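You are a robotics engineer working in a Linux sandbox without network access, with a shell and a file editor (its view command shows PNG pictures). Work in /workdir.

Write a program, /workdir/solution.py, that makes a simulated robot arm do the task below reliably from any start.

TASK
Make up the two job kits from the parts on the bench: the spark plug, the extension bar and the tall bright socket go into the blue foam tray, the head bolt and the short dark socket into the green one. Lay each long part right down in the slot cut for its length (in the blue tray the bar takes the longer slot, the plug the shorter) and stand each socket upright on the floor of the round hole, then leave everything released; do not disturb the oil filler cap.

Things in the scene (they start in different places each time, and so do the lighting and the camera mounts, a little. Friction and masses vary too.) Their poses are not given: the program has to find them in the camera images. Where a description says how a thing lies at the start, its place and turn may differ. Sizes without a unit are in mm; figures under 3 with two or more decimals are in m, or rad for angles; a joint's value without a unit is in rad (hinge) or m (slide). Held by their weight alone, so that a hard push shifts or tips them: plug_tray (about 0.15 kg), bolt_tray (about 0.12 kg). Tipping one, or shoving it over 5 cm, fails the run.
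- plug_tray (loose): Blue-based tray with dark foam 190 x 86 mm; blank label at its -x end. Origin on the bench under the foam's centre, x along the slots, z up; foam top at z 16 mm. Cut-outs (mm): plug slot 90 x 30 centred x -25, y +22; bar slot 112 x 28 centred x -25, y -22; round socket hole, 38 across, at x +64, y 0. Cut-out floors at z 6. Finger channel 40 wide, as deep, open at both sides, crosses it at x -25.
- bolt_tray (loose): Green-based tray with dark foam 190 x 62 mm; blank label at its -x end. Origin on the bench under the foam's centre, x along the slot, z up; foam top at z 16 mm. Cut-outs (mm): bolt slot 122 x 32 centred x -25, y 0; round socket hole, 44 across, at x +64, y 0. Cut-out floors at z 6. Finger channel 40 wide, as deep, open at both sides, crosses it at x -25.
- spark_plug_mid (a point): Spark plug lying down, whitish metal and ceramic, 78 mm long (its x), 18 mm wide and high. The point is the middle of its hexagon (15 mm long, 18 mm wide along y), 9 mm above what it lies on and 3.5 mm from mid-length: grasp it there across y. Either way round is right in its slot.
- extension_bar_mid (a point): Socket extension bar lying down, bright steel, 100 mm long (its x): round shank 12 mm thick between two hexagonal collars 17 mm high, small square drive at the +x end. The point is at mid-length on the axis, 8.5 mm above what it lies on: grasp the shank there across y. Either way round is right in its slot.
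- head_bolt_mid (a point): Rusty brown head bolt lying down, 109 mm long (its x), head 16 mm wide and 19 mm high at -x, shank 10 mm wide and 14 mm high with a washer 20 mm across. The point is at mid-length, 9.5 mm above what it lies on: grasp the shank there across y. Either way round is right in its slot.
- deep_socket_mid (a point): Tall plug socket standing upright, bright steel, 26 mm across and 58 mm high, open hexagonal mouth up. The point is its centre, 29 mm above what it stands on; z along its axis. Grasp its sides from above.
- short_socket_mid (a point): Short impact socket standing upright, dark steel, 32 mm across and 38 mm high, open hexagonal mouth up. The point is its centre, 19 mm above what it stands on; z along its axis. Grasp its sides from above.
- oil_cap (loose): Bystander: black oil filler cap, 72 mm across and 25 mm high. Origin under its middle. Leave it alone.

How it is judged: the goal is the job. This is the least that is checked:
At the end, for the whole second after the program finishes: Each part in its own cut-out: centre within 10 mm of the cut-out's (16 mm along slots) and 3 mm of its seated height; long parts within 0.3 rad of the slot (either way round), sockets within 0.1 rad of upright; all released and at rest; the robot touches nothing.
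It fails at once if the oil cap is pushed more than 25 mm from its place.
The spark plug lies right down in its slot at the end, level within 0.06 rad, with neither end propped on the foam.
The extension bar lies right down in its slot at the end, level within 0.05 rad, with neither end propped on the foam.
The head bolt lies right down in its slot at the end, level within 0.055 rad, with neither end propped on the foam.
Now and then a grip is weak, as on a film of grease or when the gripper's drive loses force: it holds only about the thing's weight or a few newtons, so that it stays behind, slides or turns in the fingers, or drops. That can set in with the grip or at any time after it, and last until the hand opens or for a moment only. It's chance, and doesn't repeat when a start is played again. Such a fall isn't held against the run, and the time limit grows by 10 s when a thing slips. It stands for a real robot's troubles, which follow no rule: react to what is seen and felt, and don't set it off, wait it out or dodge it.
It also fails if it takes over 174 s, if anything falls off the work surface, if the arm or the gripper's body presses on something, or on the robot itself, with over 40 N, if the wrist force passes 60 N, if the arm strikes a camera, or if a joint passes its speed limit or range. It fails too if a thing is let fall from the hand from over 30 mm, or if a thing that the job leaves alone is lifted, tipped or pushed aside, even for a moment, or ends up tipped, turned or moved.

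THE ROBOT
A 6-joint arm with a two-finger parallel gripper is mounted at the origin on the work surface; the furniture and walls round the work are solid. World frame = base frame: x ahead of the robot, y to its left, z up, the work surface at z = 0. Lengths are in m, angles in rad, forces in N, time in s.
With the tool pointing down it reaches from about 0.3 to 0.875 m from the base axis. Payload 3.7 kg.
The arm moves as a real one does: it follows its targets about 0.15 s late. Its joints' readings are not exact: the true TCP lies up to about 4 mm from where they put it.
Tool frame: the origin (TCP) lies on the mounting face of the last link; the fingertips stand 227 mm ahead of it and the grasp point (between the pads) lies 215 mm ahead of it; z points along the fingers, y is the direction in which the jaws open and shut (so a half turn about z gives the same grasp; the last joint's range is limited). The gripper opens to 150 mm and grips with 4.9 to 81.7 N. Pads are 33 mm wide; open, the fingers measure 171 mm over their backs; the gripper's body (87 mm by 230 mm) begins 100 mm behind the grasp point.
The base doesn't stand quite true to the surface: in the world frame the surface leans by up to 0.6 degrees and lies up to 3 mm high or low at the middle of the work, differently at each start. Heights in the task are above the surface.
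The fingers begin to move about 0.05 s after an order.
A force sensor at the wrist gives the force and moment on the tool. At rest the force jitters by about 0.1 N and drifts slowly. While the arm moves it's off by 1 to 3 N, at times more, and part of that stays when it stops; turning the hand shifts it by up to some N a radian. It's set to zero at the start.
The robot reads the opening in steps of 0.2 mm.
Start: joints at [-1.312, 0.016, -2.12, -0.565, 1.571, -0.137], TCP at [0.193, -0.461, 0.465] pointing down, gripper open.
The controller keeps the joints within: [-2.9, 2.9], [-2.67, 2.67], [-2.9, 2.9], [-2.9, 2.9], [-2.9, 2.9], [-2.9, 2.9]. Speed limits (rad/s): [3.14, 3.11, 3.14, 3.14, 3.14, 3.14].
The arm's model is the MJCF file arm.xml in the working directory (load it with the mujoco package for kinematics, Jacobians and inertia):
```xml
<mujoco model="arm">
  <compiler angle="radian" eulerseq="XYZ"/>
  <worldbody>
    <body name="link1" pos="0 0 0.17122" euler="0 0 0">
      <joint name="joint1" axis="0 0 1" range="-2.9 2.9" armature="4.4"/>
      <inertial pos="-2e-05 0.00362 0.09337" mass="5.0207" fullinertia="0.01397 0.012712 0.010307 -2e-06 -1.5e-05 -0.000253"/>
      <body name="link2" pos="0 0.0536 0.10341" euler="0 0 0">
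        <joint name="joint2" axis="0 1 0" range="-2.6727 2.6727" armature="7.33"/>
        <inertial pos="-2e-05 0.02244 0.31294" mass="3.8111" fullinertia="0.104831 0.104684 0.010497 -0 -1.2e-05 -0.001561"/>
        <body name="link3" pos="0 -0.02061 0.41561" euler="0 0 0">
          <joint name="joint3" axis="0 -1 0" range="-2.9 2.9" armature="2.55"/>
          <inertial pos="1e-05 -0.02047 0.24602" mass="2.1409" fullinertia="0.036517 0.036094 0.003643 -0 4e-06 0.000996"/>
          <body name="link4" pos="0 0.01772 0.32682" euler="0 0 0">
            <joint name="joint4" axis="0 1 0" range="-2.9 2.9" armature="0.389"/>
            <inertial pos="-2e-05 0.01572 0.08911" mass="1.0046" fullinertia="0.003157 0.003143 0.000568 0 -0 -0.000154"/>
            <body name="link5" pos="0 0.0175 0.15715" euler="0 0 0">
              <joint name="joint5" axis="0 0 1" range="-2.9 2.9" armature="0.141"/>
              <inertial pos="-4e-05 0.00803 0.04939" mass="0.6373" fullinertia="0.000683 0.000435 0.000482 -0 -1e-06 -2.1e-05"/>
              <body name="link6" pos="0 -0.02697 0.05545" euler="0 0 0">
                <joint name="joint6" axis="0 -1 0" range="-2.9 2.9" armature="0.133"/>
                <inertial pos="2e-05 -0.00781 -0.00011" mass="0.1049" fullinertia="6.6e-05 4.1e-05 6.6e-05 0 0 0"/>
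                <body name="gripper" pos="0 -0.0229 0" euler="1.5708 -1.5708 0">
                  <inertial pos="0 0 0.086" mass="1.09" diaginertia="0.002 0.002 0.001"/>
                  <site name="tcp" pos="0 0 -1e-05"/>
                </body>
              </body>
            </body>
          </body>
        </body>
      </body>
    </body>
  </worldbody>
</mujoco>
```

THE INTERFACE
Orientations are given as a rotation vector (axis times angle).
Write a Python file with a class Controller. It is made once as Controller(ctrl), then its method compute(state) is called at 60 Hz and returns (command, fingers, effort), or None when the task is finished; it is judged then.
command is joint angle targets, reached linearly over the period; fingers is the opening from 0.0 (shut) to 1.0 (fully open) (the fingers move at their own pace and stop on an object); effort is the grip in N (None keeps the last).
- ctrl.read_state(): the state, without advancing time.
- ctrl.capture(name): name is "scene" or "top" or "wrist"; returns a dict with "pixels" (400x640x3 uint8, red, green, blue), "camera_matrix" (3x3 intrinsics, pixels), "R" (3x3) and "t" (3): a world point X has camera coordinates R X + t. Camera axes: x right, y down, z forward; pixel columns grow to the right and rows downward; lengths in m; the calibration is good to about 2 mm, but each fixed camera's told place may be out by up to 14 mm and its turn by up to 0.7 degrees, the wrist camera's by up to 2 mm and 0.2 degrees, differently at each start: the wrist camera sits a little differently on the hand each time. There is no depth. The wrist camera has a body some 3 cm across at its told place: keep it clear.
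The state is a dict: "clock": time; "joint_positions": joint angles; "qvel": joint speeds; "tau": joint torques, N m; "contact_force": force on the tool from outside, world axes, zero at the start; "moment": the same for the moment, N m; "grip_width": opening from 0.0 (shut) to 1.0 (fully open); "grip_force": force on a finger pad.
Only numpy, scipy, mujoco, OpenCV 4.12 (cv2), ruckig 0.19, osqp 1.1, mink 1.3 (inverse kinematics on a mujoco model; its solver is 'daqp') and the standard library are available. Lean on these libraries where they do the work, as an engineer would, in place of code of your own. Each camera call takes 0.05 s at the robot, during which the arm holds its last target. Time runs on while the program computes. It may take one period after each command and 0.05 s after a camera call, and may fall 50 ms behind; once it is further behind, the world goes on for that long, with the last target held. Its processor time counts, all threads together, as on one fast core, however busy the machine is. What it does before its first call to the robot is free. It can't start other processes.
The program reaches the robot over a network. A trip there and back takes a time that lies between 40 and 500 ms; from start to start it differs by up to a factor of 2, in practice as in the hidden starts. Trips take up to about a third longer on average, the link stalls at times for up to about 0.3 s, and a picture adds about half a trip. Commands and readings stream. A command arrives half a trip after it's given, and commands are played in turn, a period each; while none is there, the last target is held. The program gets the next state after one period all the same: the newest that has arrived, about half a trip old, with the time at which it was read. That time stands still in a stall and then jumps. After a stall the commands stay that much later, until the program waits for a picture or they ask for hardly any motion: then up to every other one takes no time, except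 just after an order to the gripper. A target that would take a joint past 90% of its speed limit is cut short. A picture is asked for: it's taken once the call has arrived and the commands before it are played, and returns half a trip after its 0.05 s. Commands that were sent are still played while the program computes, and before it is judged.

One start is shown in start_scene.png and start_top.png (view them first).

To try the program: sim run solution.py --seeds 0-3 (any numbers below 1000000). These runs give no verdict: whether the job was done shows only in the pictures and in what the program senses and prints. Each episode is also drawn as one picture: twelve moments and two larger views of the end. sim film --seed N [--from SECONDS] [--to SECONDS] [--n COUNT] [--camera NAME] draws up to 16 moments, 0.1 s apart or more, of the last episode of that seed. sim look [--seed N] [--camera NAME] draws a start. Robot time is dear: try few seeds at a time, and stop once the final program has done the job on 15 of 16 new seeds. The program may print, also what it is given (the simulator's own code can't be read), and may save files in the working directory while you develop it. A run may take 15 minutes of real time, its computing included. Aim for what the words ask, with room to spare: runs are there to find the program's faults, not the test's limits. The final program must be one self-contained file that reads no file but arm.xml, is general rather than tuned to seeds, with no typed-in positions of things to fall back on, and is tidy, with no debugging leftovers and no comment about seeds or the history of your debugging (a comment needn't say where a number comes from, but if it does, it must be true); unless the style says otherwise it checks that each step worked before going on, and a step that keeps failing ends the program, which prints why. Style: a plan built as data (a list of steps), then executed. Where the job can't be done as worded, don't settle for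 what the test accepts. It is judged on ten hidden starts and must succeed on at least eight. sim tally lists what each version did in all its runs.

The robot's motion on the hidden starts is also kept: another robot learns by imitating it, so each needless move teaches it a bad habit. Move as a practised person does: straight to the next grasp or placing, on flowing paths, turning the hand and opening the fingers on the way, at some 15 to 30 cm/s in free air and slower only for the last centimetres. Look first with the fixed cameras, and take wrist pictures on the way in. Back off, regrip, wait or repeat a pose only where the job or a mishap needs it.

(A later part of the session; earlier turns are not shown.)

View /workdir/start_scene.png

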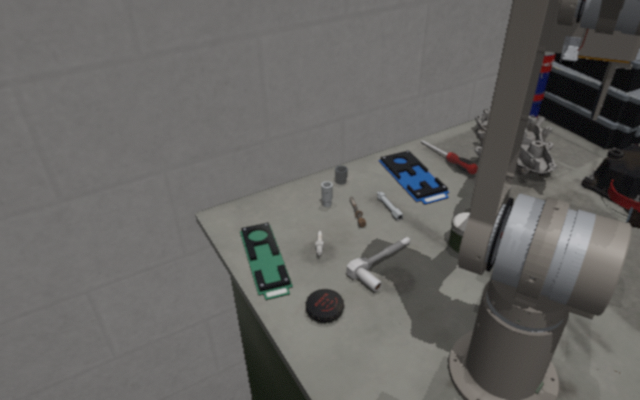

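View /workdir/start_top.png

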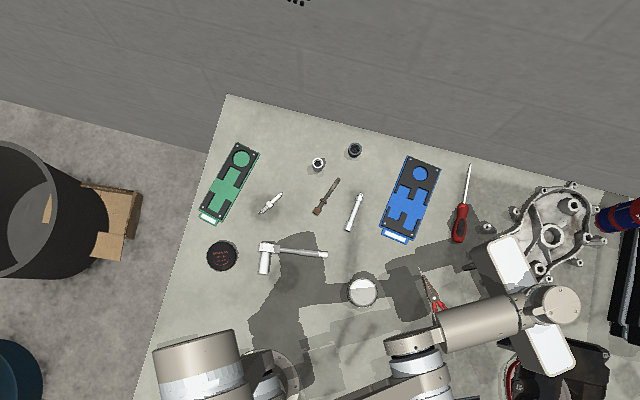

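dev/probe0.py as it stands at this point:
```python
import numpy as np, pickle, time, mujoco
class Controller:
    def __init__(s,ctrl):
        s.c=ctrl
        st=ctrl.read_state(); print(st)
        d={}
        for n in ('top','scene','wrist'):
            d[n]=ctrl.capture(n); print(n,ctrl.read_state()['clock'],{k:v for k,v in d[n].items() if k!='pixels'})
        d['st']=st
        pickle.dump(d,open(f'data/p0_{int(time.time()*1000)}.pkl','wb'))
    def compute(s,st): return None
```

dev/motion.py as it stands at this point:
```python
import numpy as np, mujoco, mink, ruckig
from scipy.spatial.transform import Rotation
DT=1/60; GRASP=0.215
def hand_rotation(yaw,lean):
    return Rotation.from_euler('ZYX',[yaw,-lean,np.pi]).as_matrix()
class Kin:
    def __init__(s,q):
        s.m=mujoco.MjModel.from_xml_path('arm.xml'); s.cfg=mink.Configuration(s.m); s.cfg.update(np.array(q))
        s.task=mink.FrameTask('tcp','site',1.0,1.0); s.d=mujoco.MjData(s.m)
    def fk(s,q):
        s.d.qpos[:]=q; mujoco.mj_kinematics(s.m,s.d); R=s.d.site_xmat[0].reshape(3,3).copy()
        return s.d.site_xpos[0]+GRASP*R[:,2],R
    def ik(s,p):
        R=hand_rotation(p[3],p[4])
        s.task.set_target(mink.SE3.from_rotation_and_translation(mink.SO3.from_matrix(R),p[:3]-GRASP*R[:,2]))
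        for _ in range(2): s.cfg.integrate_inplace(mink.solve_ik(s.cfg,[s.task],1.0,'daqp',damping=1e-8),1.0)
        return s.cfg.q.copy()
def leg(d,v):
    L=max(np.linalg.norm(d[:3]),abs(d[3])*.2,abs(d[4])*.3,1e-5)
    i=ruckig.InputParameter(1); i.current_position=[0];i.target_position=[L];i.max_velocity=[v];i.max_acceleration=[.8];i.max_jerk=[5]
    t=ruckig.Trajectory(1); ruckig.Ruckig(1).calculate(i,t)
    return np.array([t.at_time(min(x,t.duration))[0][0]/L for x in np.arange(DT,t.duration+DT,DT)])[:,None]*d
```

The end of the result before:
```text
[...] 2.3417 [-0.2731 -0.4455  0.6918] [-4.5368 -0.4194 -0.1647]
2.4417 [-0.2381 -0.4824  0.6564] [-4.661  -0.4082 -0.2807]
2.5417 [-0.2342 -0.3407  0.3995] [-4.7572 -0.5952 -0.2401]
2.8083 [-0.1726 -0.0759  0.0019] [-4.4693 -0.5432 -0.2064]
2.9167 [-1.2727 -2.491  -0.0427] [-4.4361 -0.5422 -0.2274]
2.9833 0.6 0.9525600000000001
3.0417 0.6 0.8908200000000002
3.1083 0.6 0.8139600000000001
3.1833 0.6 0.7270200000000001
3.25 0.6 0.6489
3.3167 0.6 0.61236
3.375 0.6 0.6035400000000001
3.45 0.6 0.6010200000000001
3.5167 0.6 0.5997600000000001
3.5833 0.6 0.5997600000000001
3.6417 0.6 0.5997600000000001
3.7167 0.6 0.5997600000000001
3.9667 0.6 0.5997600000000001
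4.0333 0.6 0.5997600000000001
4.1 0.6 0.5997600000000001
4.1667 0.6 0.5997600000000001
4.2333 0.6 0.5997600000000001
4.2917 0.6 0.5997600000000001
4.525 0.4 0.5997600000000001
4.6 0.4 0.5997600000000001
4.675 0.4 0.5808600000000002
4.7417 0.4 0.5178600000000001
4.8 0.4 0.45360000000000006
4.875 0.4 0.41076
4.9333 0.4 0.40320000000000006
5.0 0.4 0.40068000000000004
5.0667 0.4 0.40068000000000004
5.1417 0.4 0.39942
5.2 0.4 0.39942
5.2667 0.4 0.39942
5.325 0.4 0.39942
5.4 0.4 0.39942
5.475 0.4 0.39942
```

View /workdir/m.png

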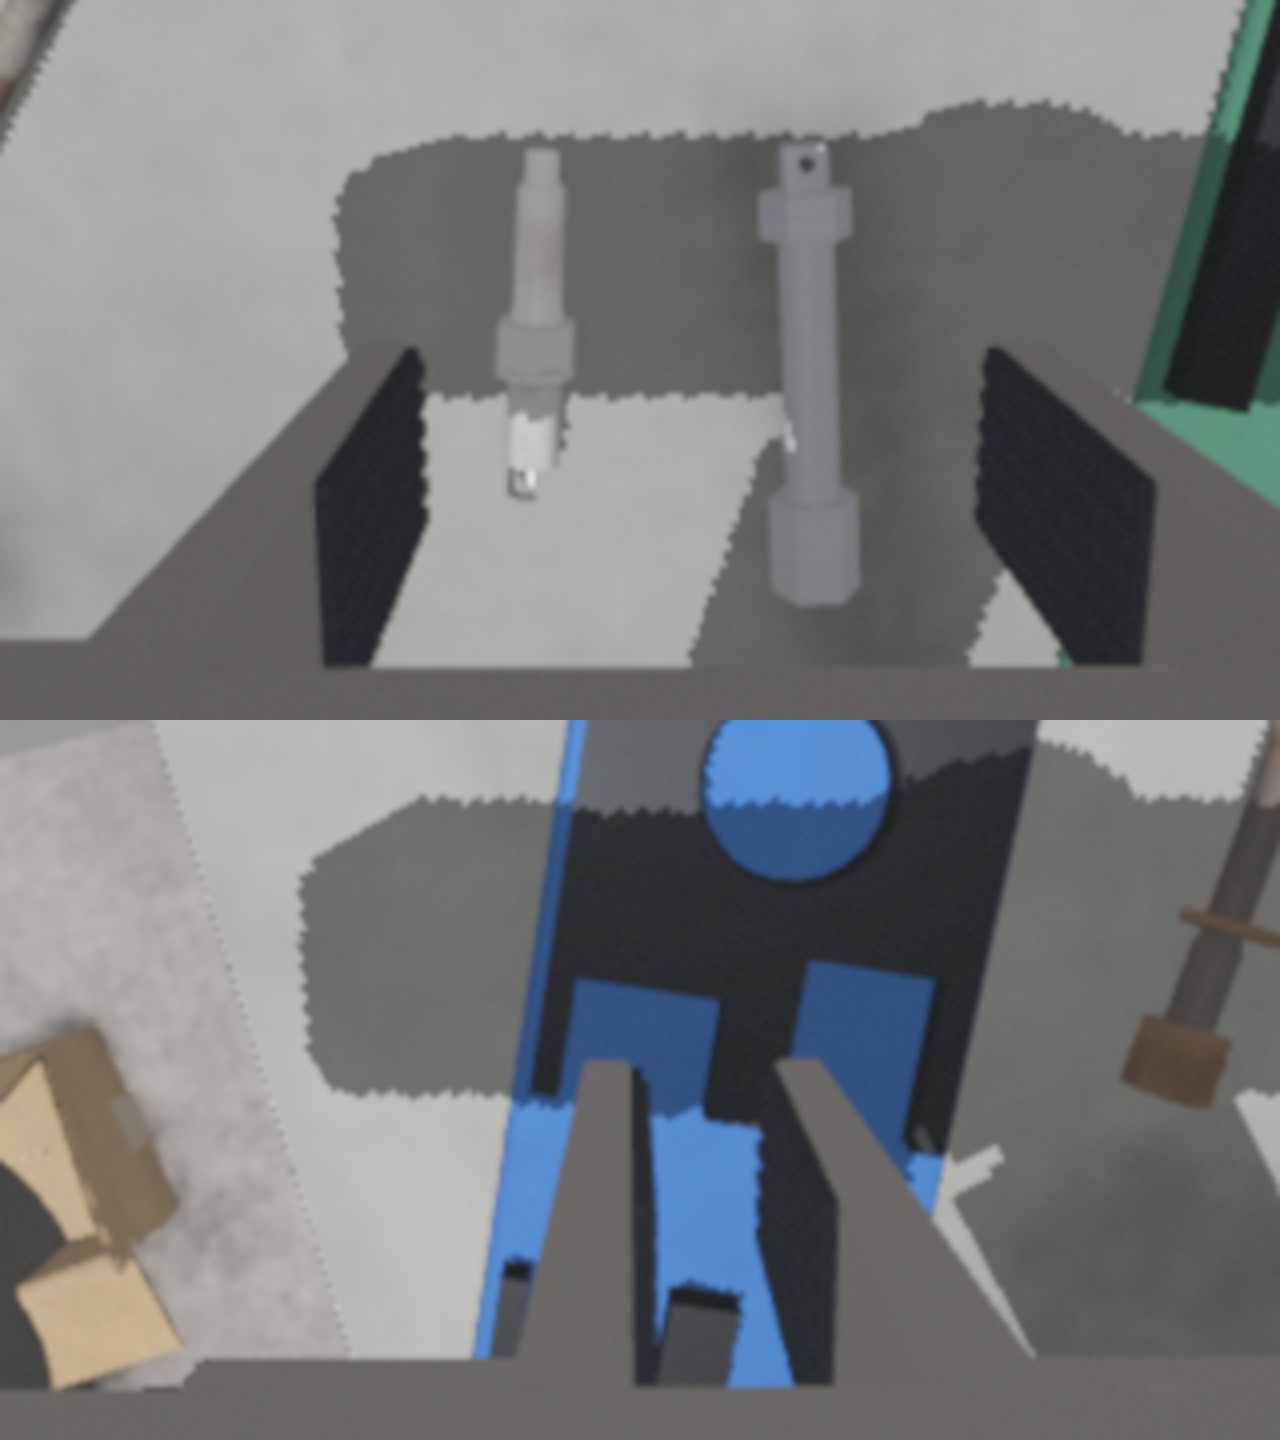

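```bash
cd /workdir; sed -i 's/; print(st)//; s/; print(n,ctrl.*/; print(n,ctrl.read_state()["clock"])/' dev/probe0.py; sim run dev/probe0.py --seeds 1-7 | grep -E "seed|top"; python - <<'E'
import pickle,glob,numpy as np,cv2,sys
sys.path.insert(0,'dev')
from motion import *
np.set_printoptions(precision=4,suppress=True,linewidth=160)
o=[]
for f in sorted(glob.glob('data/p0*')):
    d=pickle.load(open(f,'rb')); k=Kin(d['st']['joint_positions']); p,R=k.fk(d['st']['joint_positions']); c=d['wrist']
    print(R.T@(-c['R'].T@c['t']-p),Rotation.from_matrix(R.T@c['R'].T).as_euler('ZYX'),c['camera_matrix'][[0,0,1],[0,2,2]],-d['top']['R'].T@d['top']['t'],d['top']['camera_matrix'][0,0])
    o.append(c['pixels'][:320,:,::-1])
cv2.imwrite('m.png',np.vstack([np.hstack(o[i:i+2]) for i in (0,2,4,6)]))
E
```

View /workdir/m.png

```text
seed 1: ran (1.75 s)
    top 0.1167
seed 2: ran (1.72 s)
    top 0.1083
seed 3: ran (1.81 s)
    top 0.125
seed 4: ran (1.84 s)
    top 0.1333
seed 5: ran (1.88 s)
    top 0.15
seed 6: ran (1.73 s)
    top 0.1167
seed 7: ran (1.75 s)
    top 0.1083
[ 0.0661 -0.0104 -0.1949] [ 1.5708  0.0005 -0.2045] [327.3453 317.1447 203.054 ] [ 0.2443 -0.0973  1.3494] 555.1194530364012
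[ 0.066  -0.0104 -0.195 ] [ 1.5708  0.0005 -0.2044] [327.3453 317.1447 203.054 ] [ 0.2248 -0.1184  1.3725] 555.1194530364012
[ 0.0661 -0.0104 -0.1949] [ 1.5708  0.0005 -0.2045] [327.3453 317.1447 203.054 ] [ 0.245  -0.0968  1.3375] 555.1194530364012
[ 0.0661 -0.0104 -0.1949] [ 1.5708  0.0005 -0.2045] [327.3453 317.1447 203.054 ] [ 0.228  -0.1127  1.3621] 555.1194530364012
[ 0.0661 -0.0104 -0.1949] [ 1.5708  0.0005 -0.2045] [327.3453 317.1447 203.054 ] [ 0.2455 -0.0981  1.3332] 555.1194530364012
[ 0.066  -0.0104 -0.195 ] [ 1.5708  0.0005 -0.2044] [327.3453 317.1447 203.054 ] [ 0.2287 -0.1208  1.372 ] 555.1194530364012
[ 0.066  -0.0104 -0.195 ] [ 1.5708  0.0005 -0.2044] [327.3453 317.1447 203.054 ] [ 0.2149 -0.1134  1.3604] 555.1194530364012
[ 0.066  -0.0104 -0.195 ] [ 1.5708  0.0005 -0.2044] [327.3453 317.1447 203.054 ] [ 0.227  -0.1036  1.3349] 555.1194530364012
```

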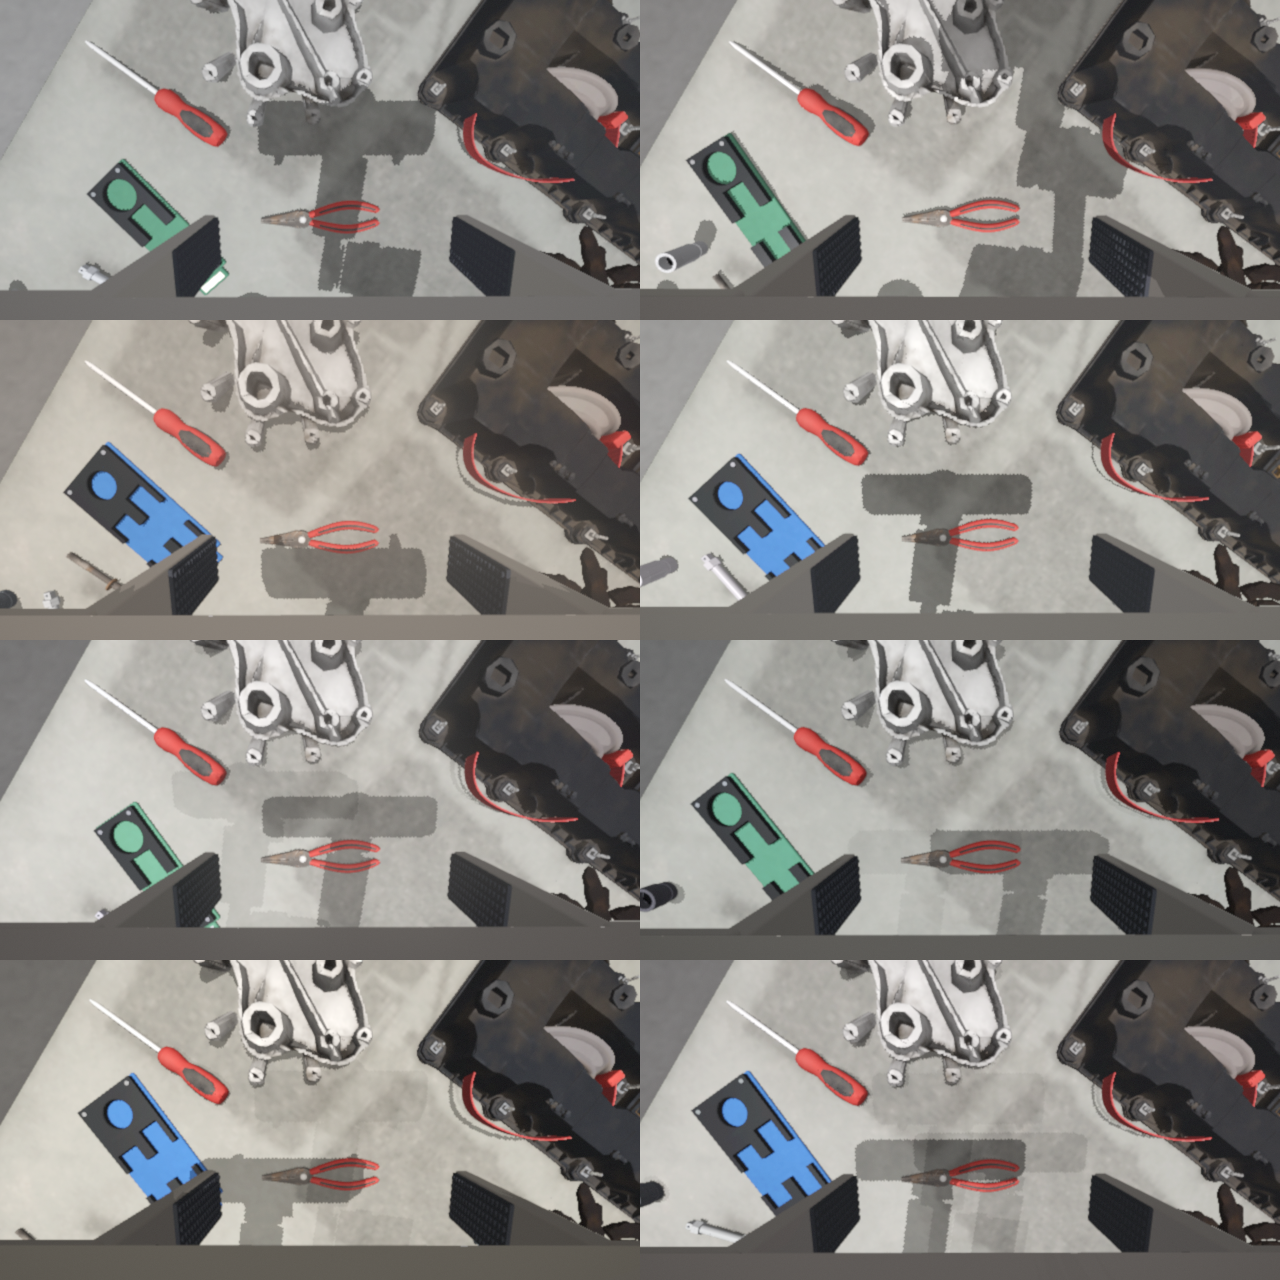

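```bash
cd /workdir; mkdir -p looks; time (for s in $(seq 0 39); do for c in top wrist; do f=$(sim look --seed $s --camera $c | awk '{print $2}'); mv $f looks/${c}_$s.png; done; done); python - <<'E'
import cv2,numpy as np
o=[cv2.resize(cv2.imread(f'looks/top_{s}.png')[80:320,160:480],None,fx=1.25,fy=1.25,interpolation=cv2.INTER_CUBIC) for s in range(7,27)]
cv2.imwrite('m.png',np.vstack([np.hstack(o[i:i+4]) for i in range(0,20,4)]))
o=[cv2.resize(np.hstack([(i:=cv2.imread(f'looks/wrist_{s}.png'))[205:305,155:235],i[205:305,440:520]]),None,fx=4,fy=4,interpolation=cv2.INTER_CUBIC) for s in range(6)]
cv2.imwrite('m2.png',np.vstack([np.hstack(o[i:i+2]) for i in range(0,6,2)]))
E
```

View /workdir/m.png

View /workdir/m2.png

```text

real	1m40.995s
user	0m2.302s
sys	0m0.733s
```

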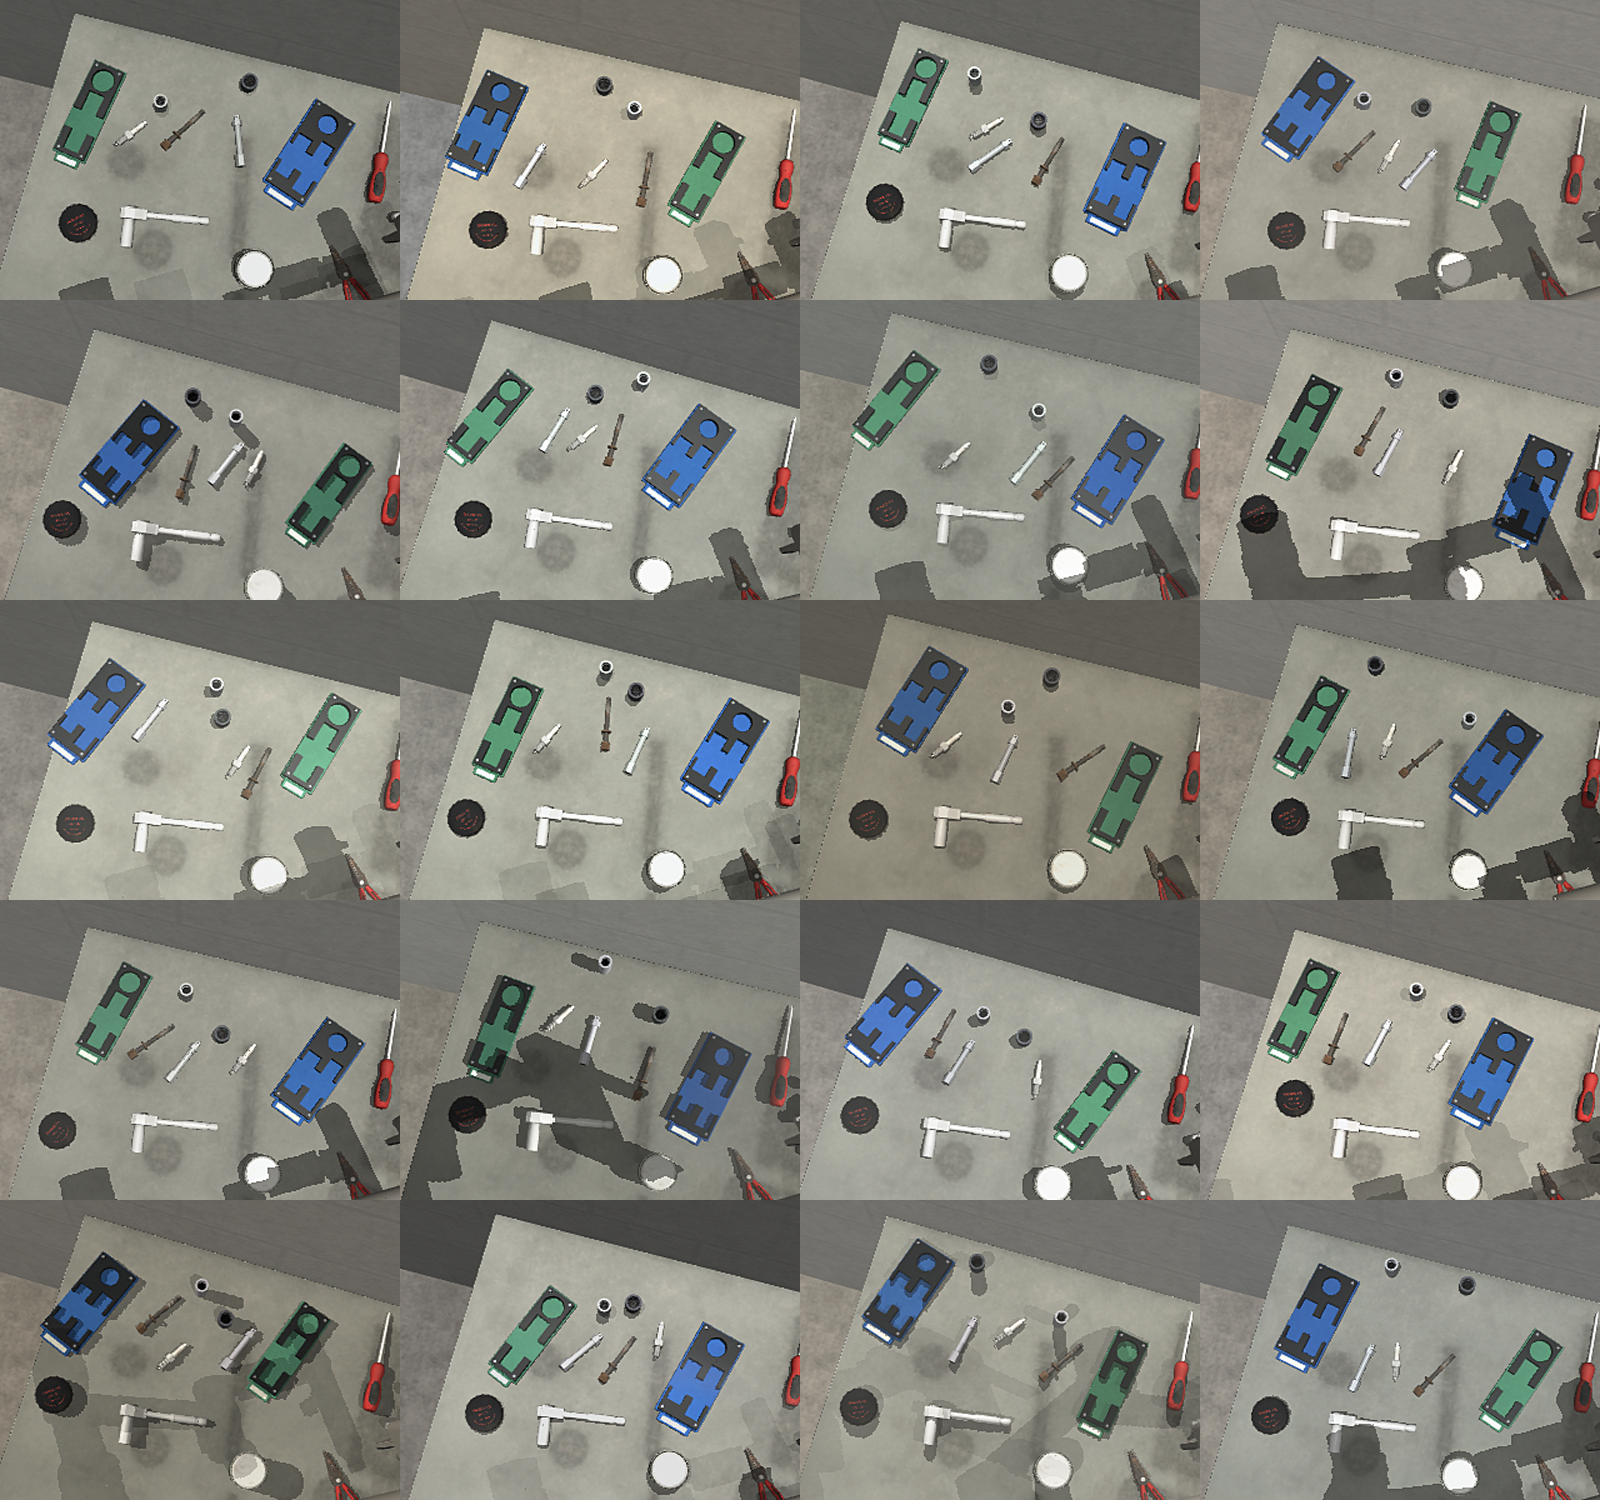

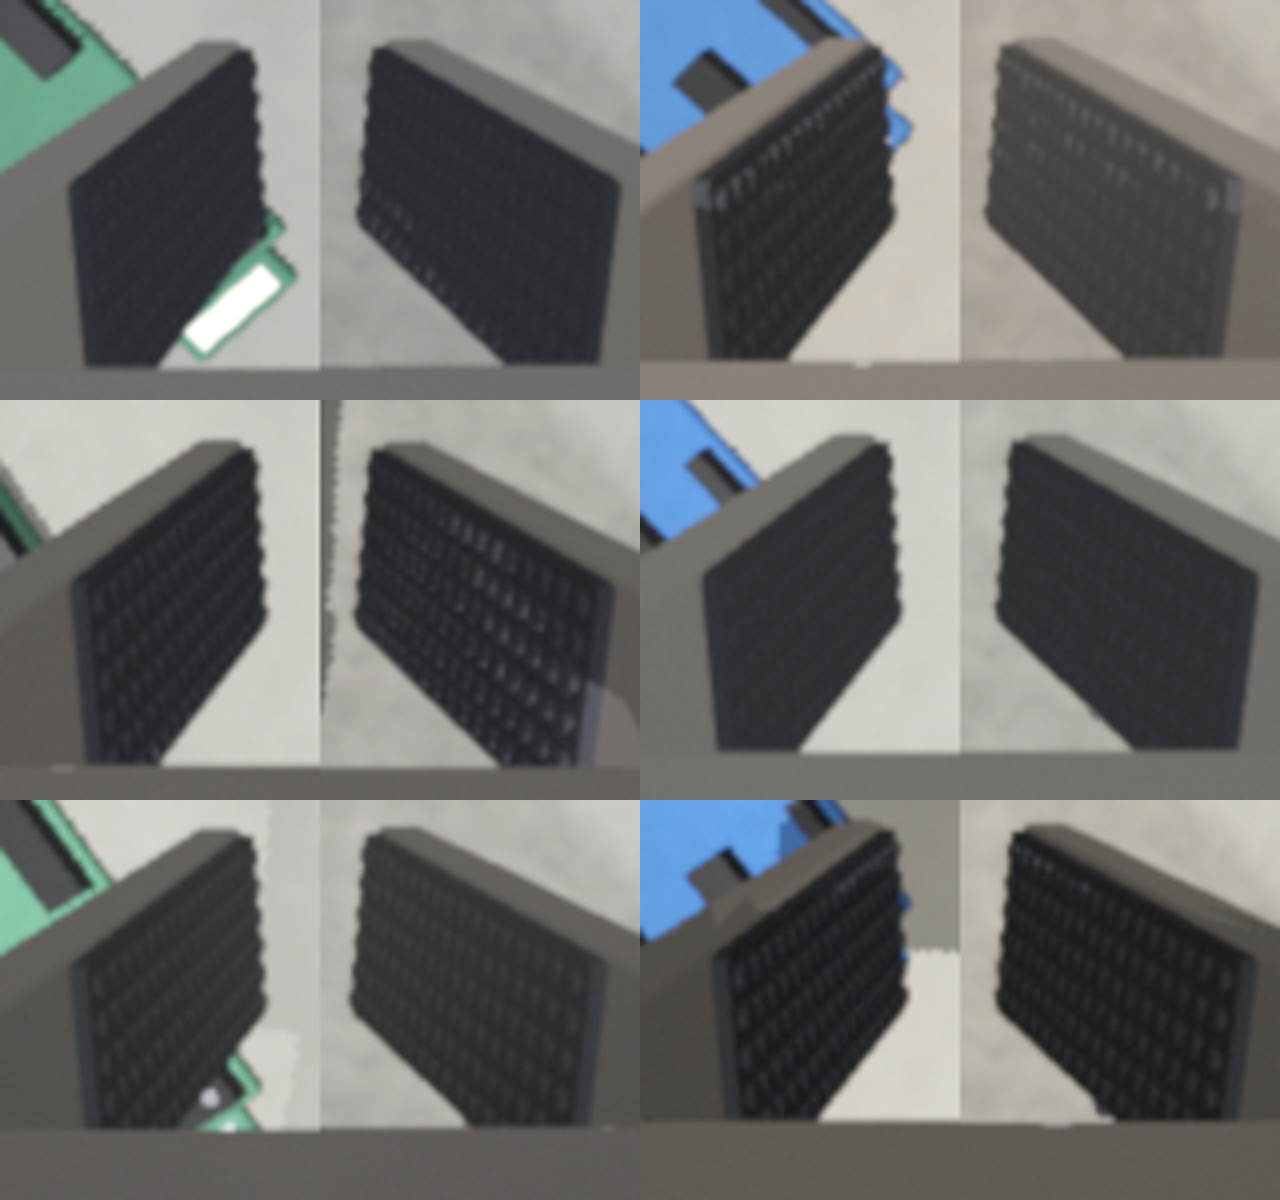

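```bash
cd /workdir; cat > dev/pad.py <<'E'
import pickle,glob,numpy as np,cv2,sys
from motion import *
from scipy.optimize import least_squares
from scipy.ndimage import map_coordinates
np.set_printoptions(precision=2,suppress=True,linewidth=160)
d=pickle.load(open(sorted(glob.glob('data/p0*'))[0],'rb')); k=Kin(d['st']['joint_positions']); p,R=k.fk(d['st']['joint_positions']); c=d['wrist']
K=c['camera_matrix']; Rc=c['R']@R; tc=c['R']@p+c['t']
def proj(X,dl): 
    u=(X@Rc.T+tc+dl)@K.T; return u[:,:2]/u[:,2:]
def model(g):
    # front, rear, top, tip edges
    P=[];N=[];E=[]
    for s in(-1,1):
        y=s*.075
        for z in np.linspace(-.035,.006,12): P.append([g[0],y,z]);N.append([1,0,0]);E.append(0)
        for z in np.linspace(-.022,.006,12): P.append([g[1],y,z]);N.append([-1,0,0]);E.append(1)
        for x in np.linspace(-.002,.013,12): P.append([x,y,g[2]]);N.append([0,0,-1]);E.append(2)
        for x in np.linspace(-.013,.013,12): P.append([x,y,g[3]]);N.append([0,0,1]);E.append(3)
    return np.array(P),np.array(N),np.array(E)
for u,v in((172,251),(218,218),(222,262),(515,251),(453,218),(449,260)):
    o=-Rc.T@tc; r=Rc.T@np.linalg.solve(K,[u,v,1]); print((o+r*(np.sign(u-320)*.075-o[1])/r[1])*1000)
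g=np.array([.0165,-.0165,-.043,.012])
for it in range(3):
  D=[];res=[]
  for s in range(40):
    im=np.log(cv2.imread(f'looks/wrist_{s}.png').mean(2)+10); dl=np.zeros(3)
    P,N,E=model(g)
    for r in(7,3):
        u=proj(P,dl); T=np.cross(N,[0,1,0]); t=proj(P+T*1e-4,dl)-u; n=t[:,::-1]*[1,-1]; n/=np.linalg.norm(n,axis=1)[:,None]; n*=np.sign(((proj(P+N*1e-4,dl)-u)*n).sum(1))[:,None]
        o=np.arange(-r,r+.01,.1); f=lambda e:map_coordinates(np.exp(im),(u[:,None]+(o+e)[None,:,None]*n[:,None]).transpose(2,0,1)[::-1],order=1)
        gr=f(.8)-f(-.8); m=u+o[gr.argmax(1)][:,None]*n
        F=lambda x:((proj(P,x/1000)-m)*n).sum(1)
        sol=least_squares(F,dl*1000,loss='cauchy',f_scale=.5); dl=sol.x/1000
    D.append(-Rc.T@dl*1000); res.append([np.median(sol.fun[(E==e)&(P[:,1]*sg>0)]) for sg in(-1,1) for e in range(4)])
  D=np.array(D);res=np.array(res); print(g*1000,'mean',D.mean(0),'sd',D.std(0),'max',abs(D).max(0),np.linalg.norm(D,axis=1).max(),'\n',res.mean(0),res.std(0))
  rm=(res.mean(0)[:4]+res.mean(0)[4:])/2
  g=g-rm*np.array([.0007,-.0007,-.001,.0018])
print(D)
E
python dev/pad.py
python - <<'E'
import pickle,glob,numpy as np,cv2,sys
pics,log=pickle.load(open(sorted(glob.glob('data/p1*'))[-1],'rb'))
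W=[c for c in pics if c['name']=='wrist']
def crop(c,a,b,z):
    K,R,t=c['camera_matrix'],c['R'],c['t']
    def bp(u):
        o=-R.T@t; d=R.T@np.linalg.solve(K,[*u,1]); return o+d*(z-o[2])/d[2]
    A,B=bp(a),bp(b); m=(A+B)/2; e=(B-A)/np.linalg.norm(B-A); f=np.cross([0,0,1],e); print(m,np.linalg.norm(B-A))
    r=.0001; H=K@np.c_[R@e*r,-R@f*r,R@(m-e*.065+f*.02)+t]
    im=cv2.warpPerspective(c['pixels'][:,:,::-1],H,(1300,400),flags=cv2.INTER_CUBIC|cv2.WARP_INVERSE_MAP)
    for x in range(50,1300,100): cv2.line(im,(x,0),(x,30),(0,0,255)); cv2.putText(im,str((x-650)//10),(x,45),0,.5,(0,0,255))
    for y in range(0,400,50): cv2.line(im,(0,y),(30,y),(0,0,255))
    return im
cv2.imwrite('m.png',np.vstack([crop(W[4],(291,254),(295.5,167),.009),crop(W[4],(364,280),(361,166),.0085),crop(W[4],(119,224),(179,112),.0095),crop(W[10],(452,224),(498,94),.0095)]))
E
```

View /workdir/m.png

```text
[ 15.56 -75.   -56.47]
[ 13.16 -75.    12.22]
[-18.35 -75.    14.85]
[ 17.12  75.   -60.84]
[15.11 75.    4.49]
[-13.05  75.     5.02]
[ 16.5 -16.5 -43.   12. ] mean [-1.71 -0.6   2.97] sd [0.93 0.83 1.37] max [3.59 2.54 5.03] 5.625554759985906 
 [ 0.67  0.68 -0.04 -0.25  0.98  1.19  0.31  0.46] [0.68 0.62 0.77 0.33 1.04 0.91 1.23 1.03]
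[ 15.92 -15.85 -42.86  11.81] mean [-1.83 -0.64  3.22] sd [0.9  0.78 0.9 ] max [3.98 2.08 5.02] 5.655058448606435 
 [-0.08 -0.   -0.07 -0.4   0.27  0.19  0.05  0.2 ] [0.12 0.21 0.93 0.31 0.19 0.18 0.98 0.52]
[ 15.86 -15.78 -42.87  11.99] mean [-1.83 -0.63  3.38] sd [0.9  0.78 0.97] max [4.01 2.1  5.13] 5.486723288113487 
 [-0.15 -0.08  0.07 -0.4   0.18  0.1   0.37  0.21] [0.15 0.21 0.81 0.22 0.21 0.13 1.13 0.62]
[[-0.87 -1.26  3.7 ]
 [-1.26  0.62  3.68]
 [-0.6  -0.95  3.29]
 [-2.   -0.71  4.46]
 [-2.49 -0.88  2.26]
 [-3.49 -1.16  2.8 ]
 [-1.85 -1.28  4.82]
 [-1.88 -0.35  4.31]
 [-1.51  0.12  2.23]
 [-2.15 -1.55  3.83]
 [-0.92  0.57  2.43]
 [-0.5  -1.33  0.79]
 [-2.54 -0.39  4.85]
 [-1.98 -1.77  4.4 ]
 [-1.16 -1.15  3.13]
 [-2.14  1.16  4.72]
 [-0.91 -0.38  4.53]
 [-3.05 -0.25  3.04]
 [-0.79 -0.88  4.9 ]
 [-1.61  0.57  1.69]
 [-2.16 -0.97  3.84]
 [-2.6  -0.98  4.27]
 [-1.48 -1.11  3.02]
 [-1.35 -0.85  5.13]
 [-3.63  0.8   2.76]
 [-1.21  0.56  3.13]
 [-0.42 -0.05  3.88]
 [-2.25 -2.1   3.19]
 [-3.12  0.16  3.02]
 [-1.02 -0.97  4.03]
 [-1.28 -0.65  2.59]
 [-3.03 -1.97  2.01]
 [-2.13 -0.1   2.78]
 [-4.01 -0.64  3.38]
 [-0.9  -0.05  3.84]
 [-0.97 -1.07  2.29]
 [-2.44 -1.39  2.68]
 [-1.68 -0.22  2.44]
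 [-1.04 -0.95  3.69]
 [-2.73 -1.55  3.56]]
[ 0.43873684 -0.16044935  0.009     ] 0.07742100142915534
[ 0.41198929 -0.21599674  0.0085    ] 0.10327006836928587
[ 0.50396248 -0.05162784  0.0095    ] 0.11178055365225824
[ 0.50379562 -0.05395173  0.0095    ] 0.10766430174897872
```

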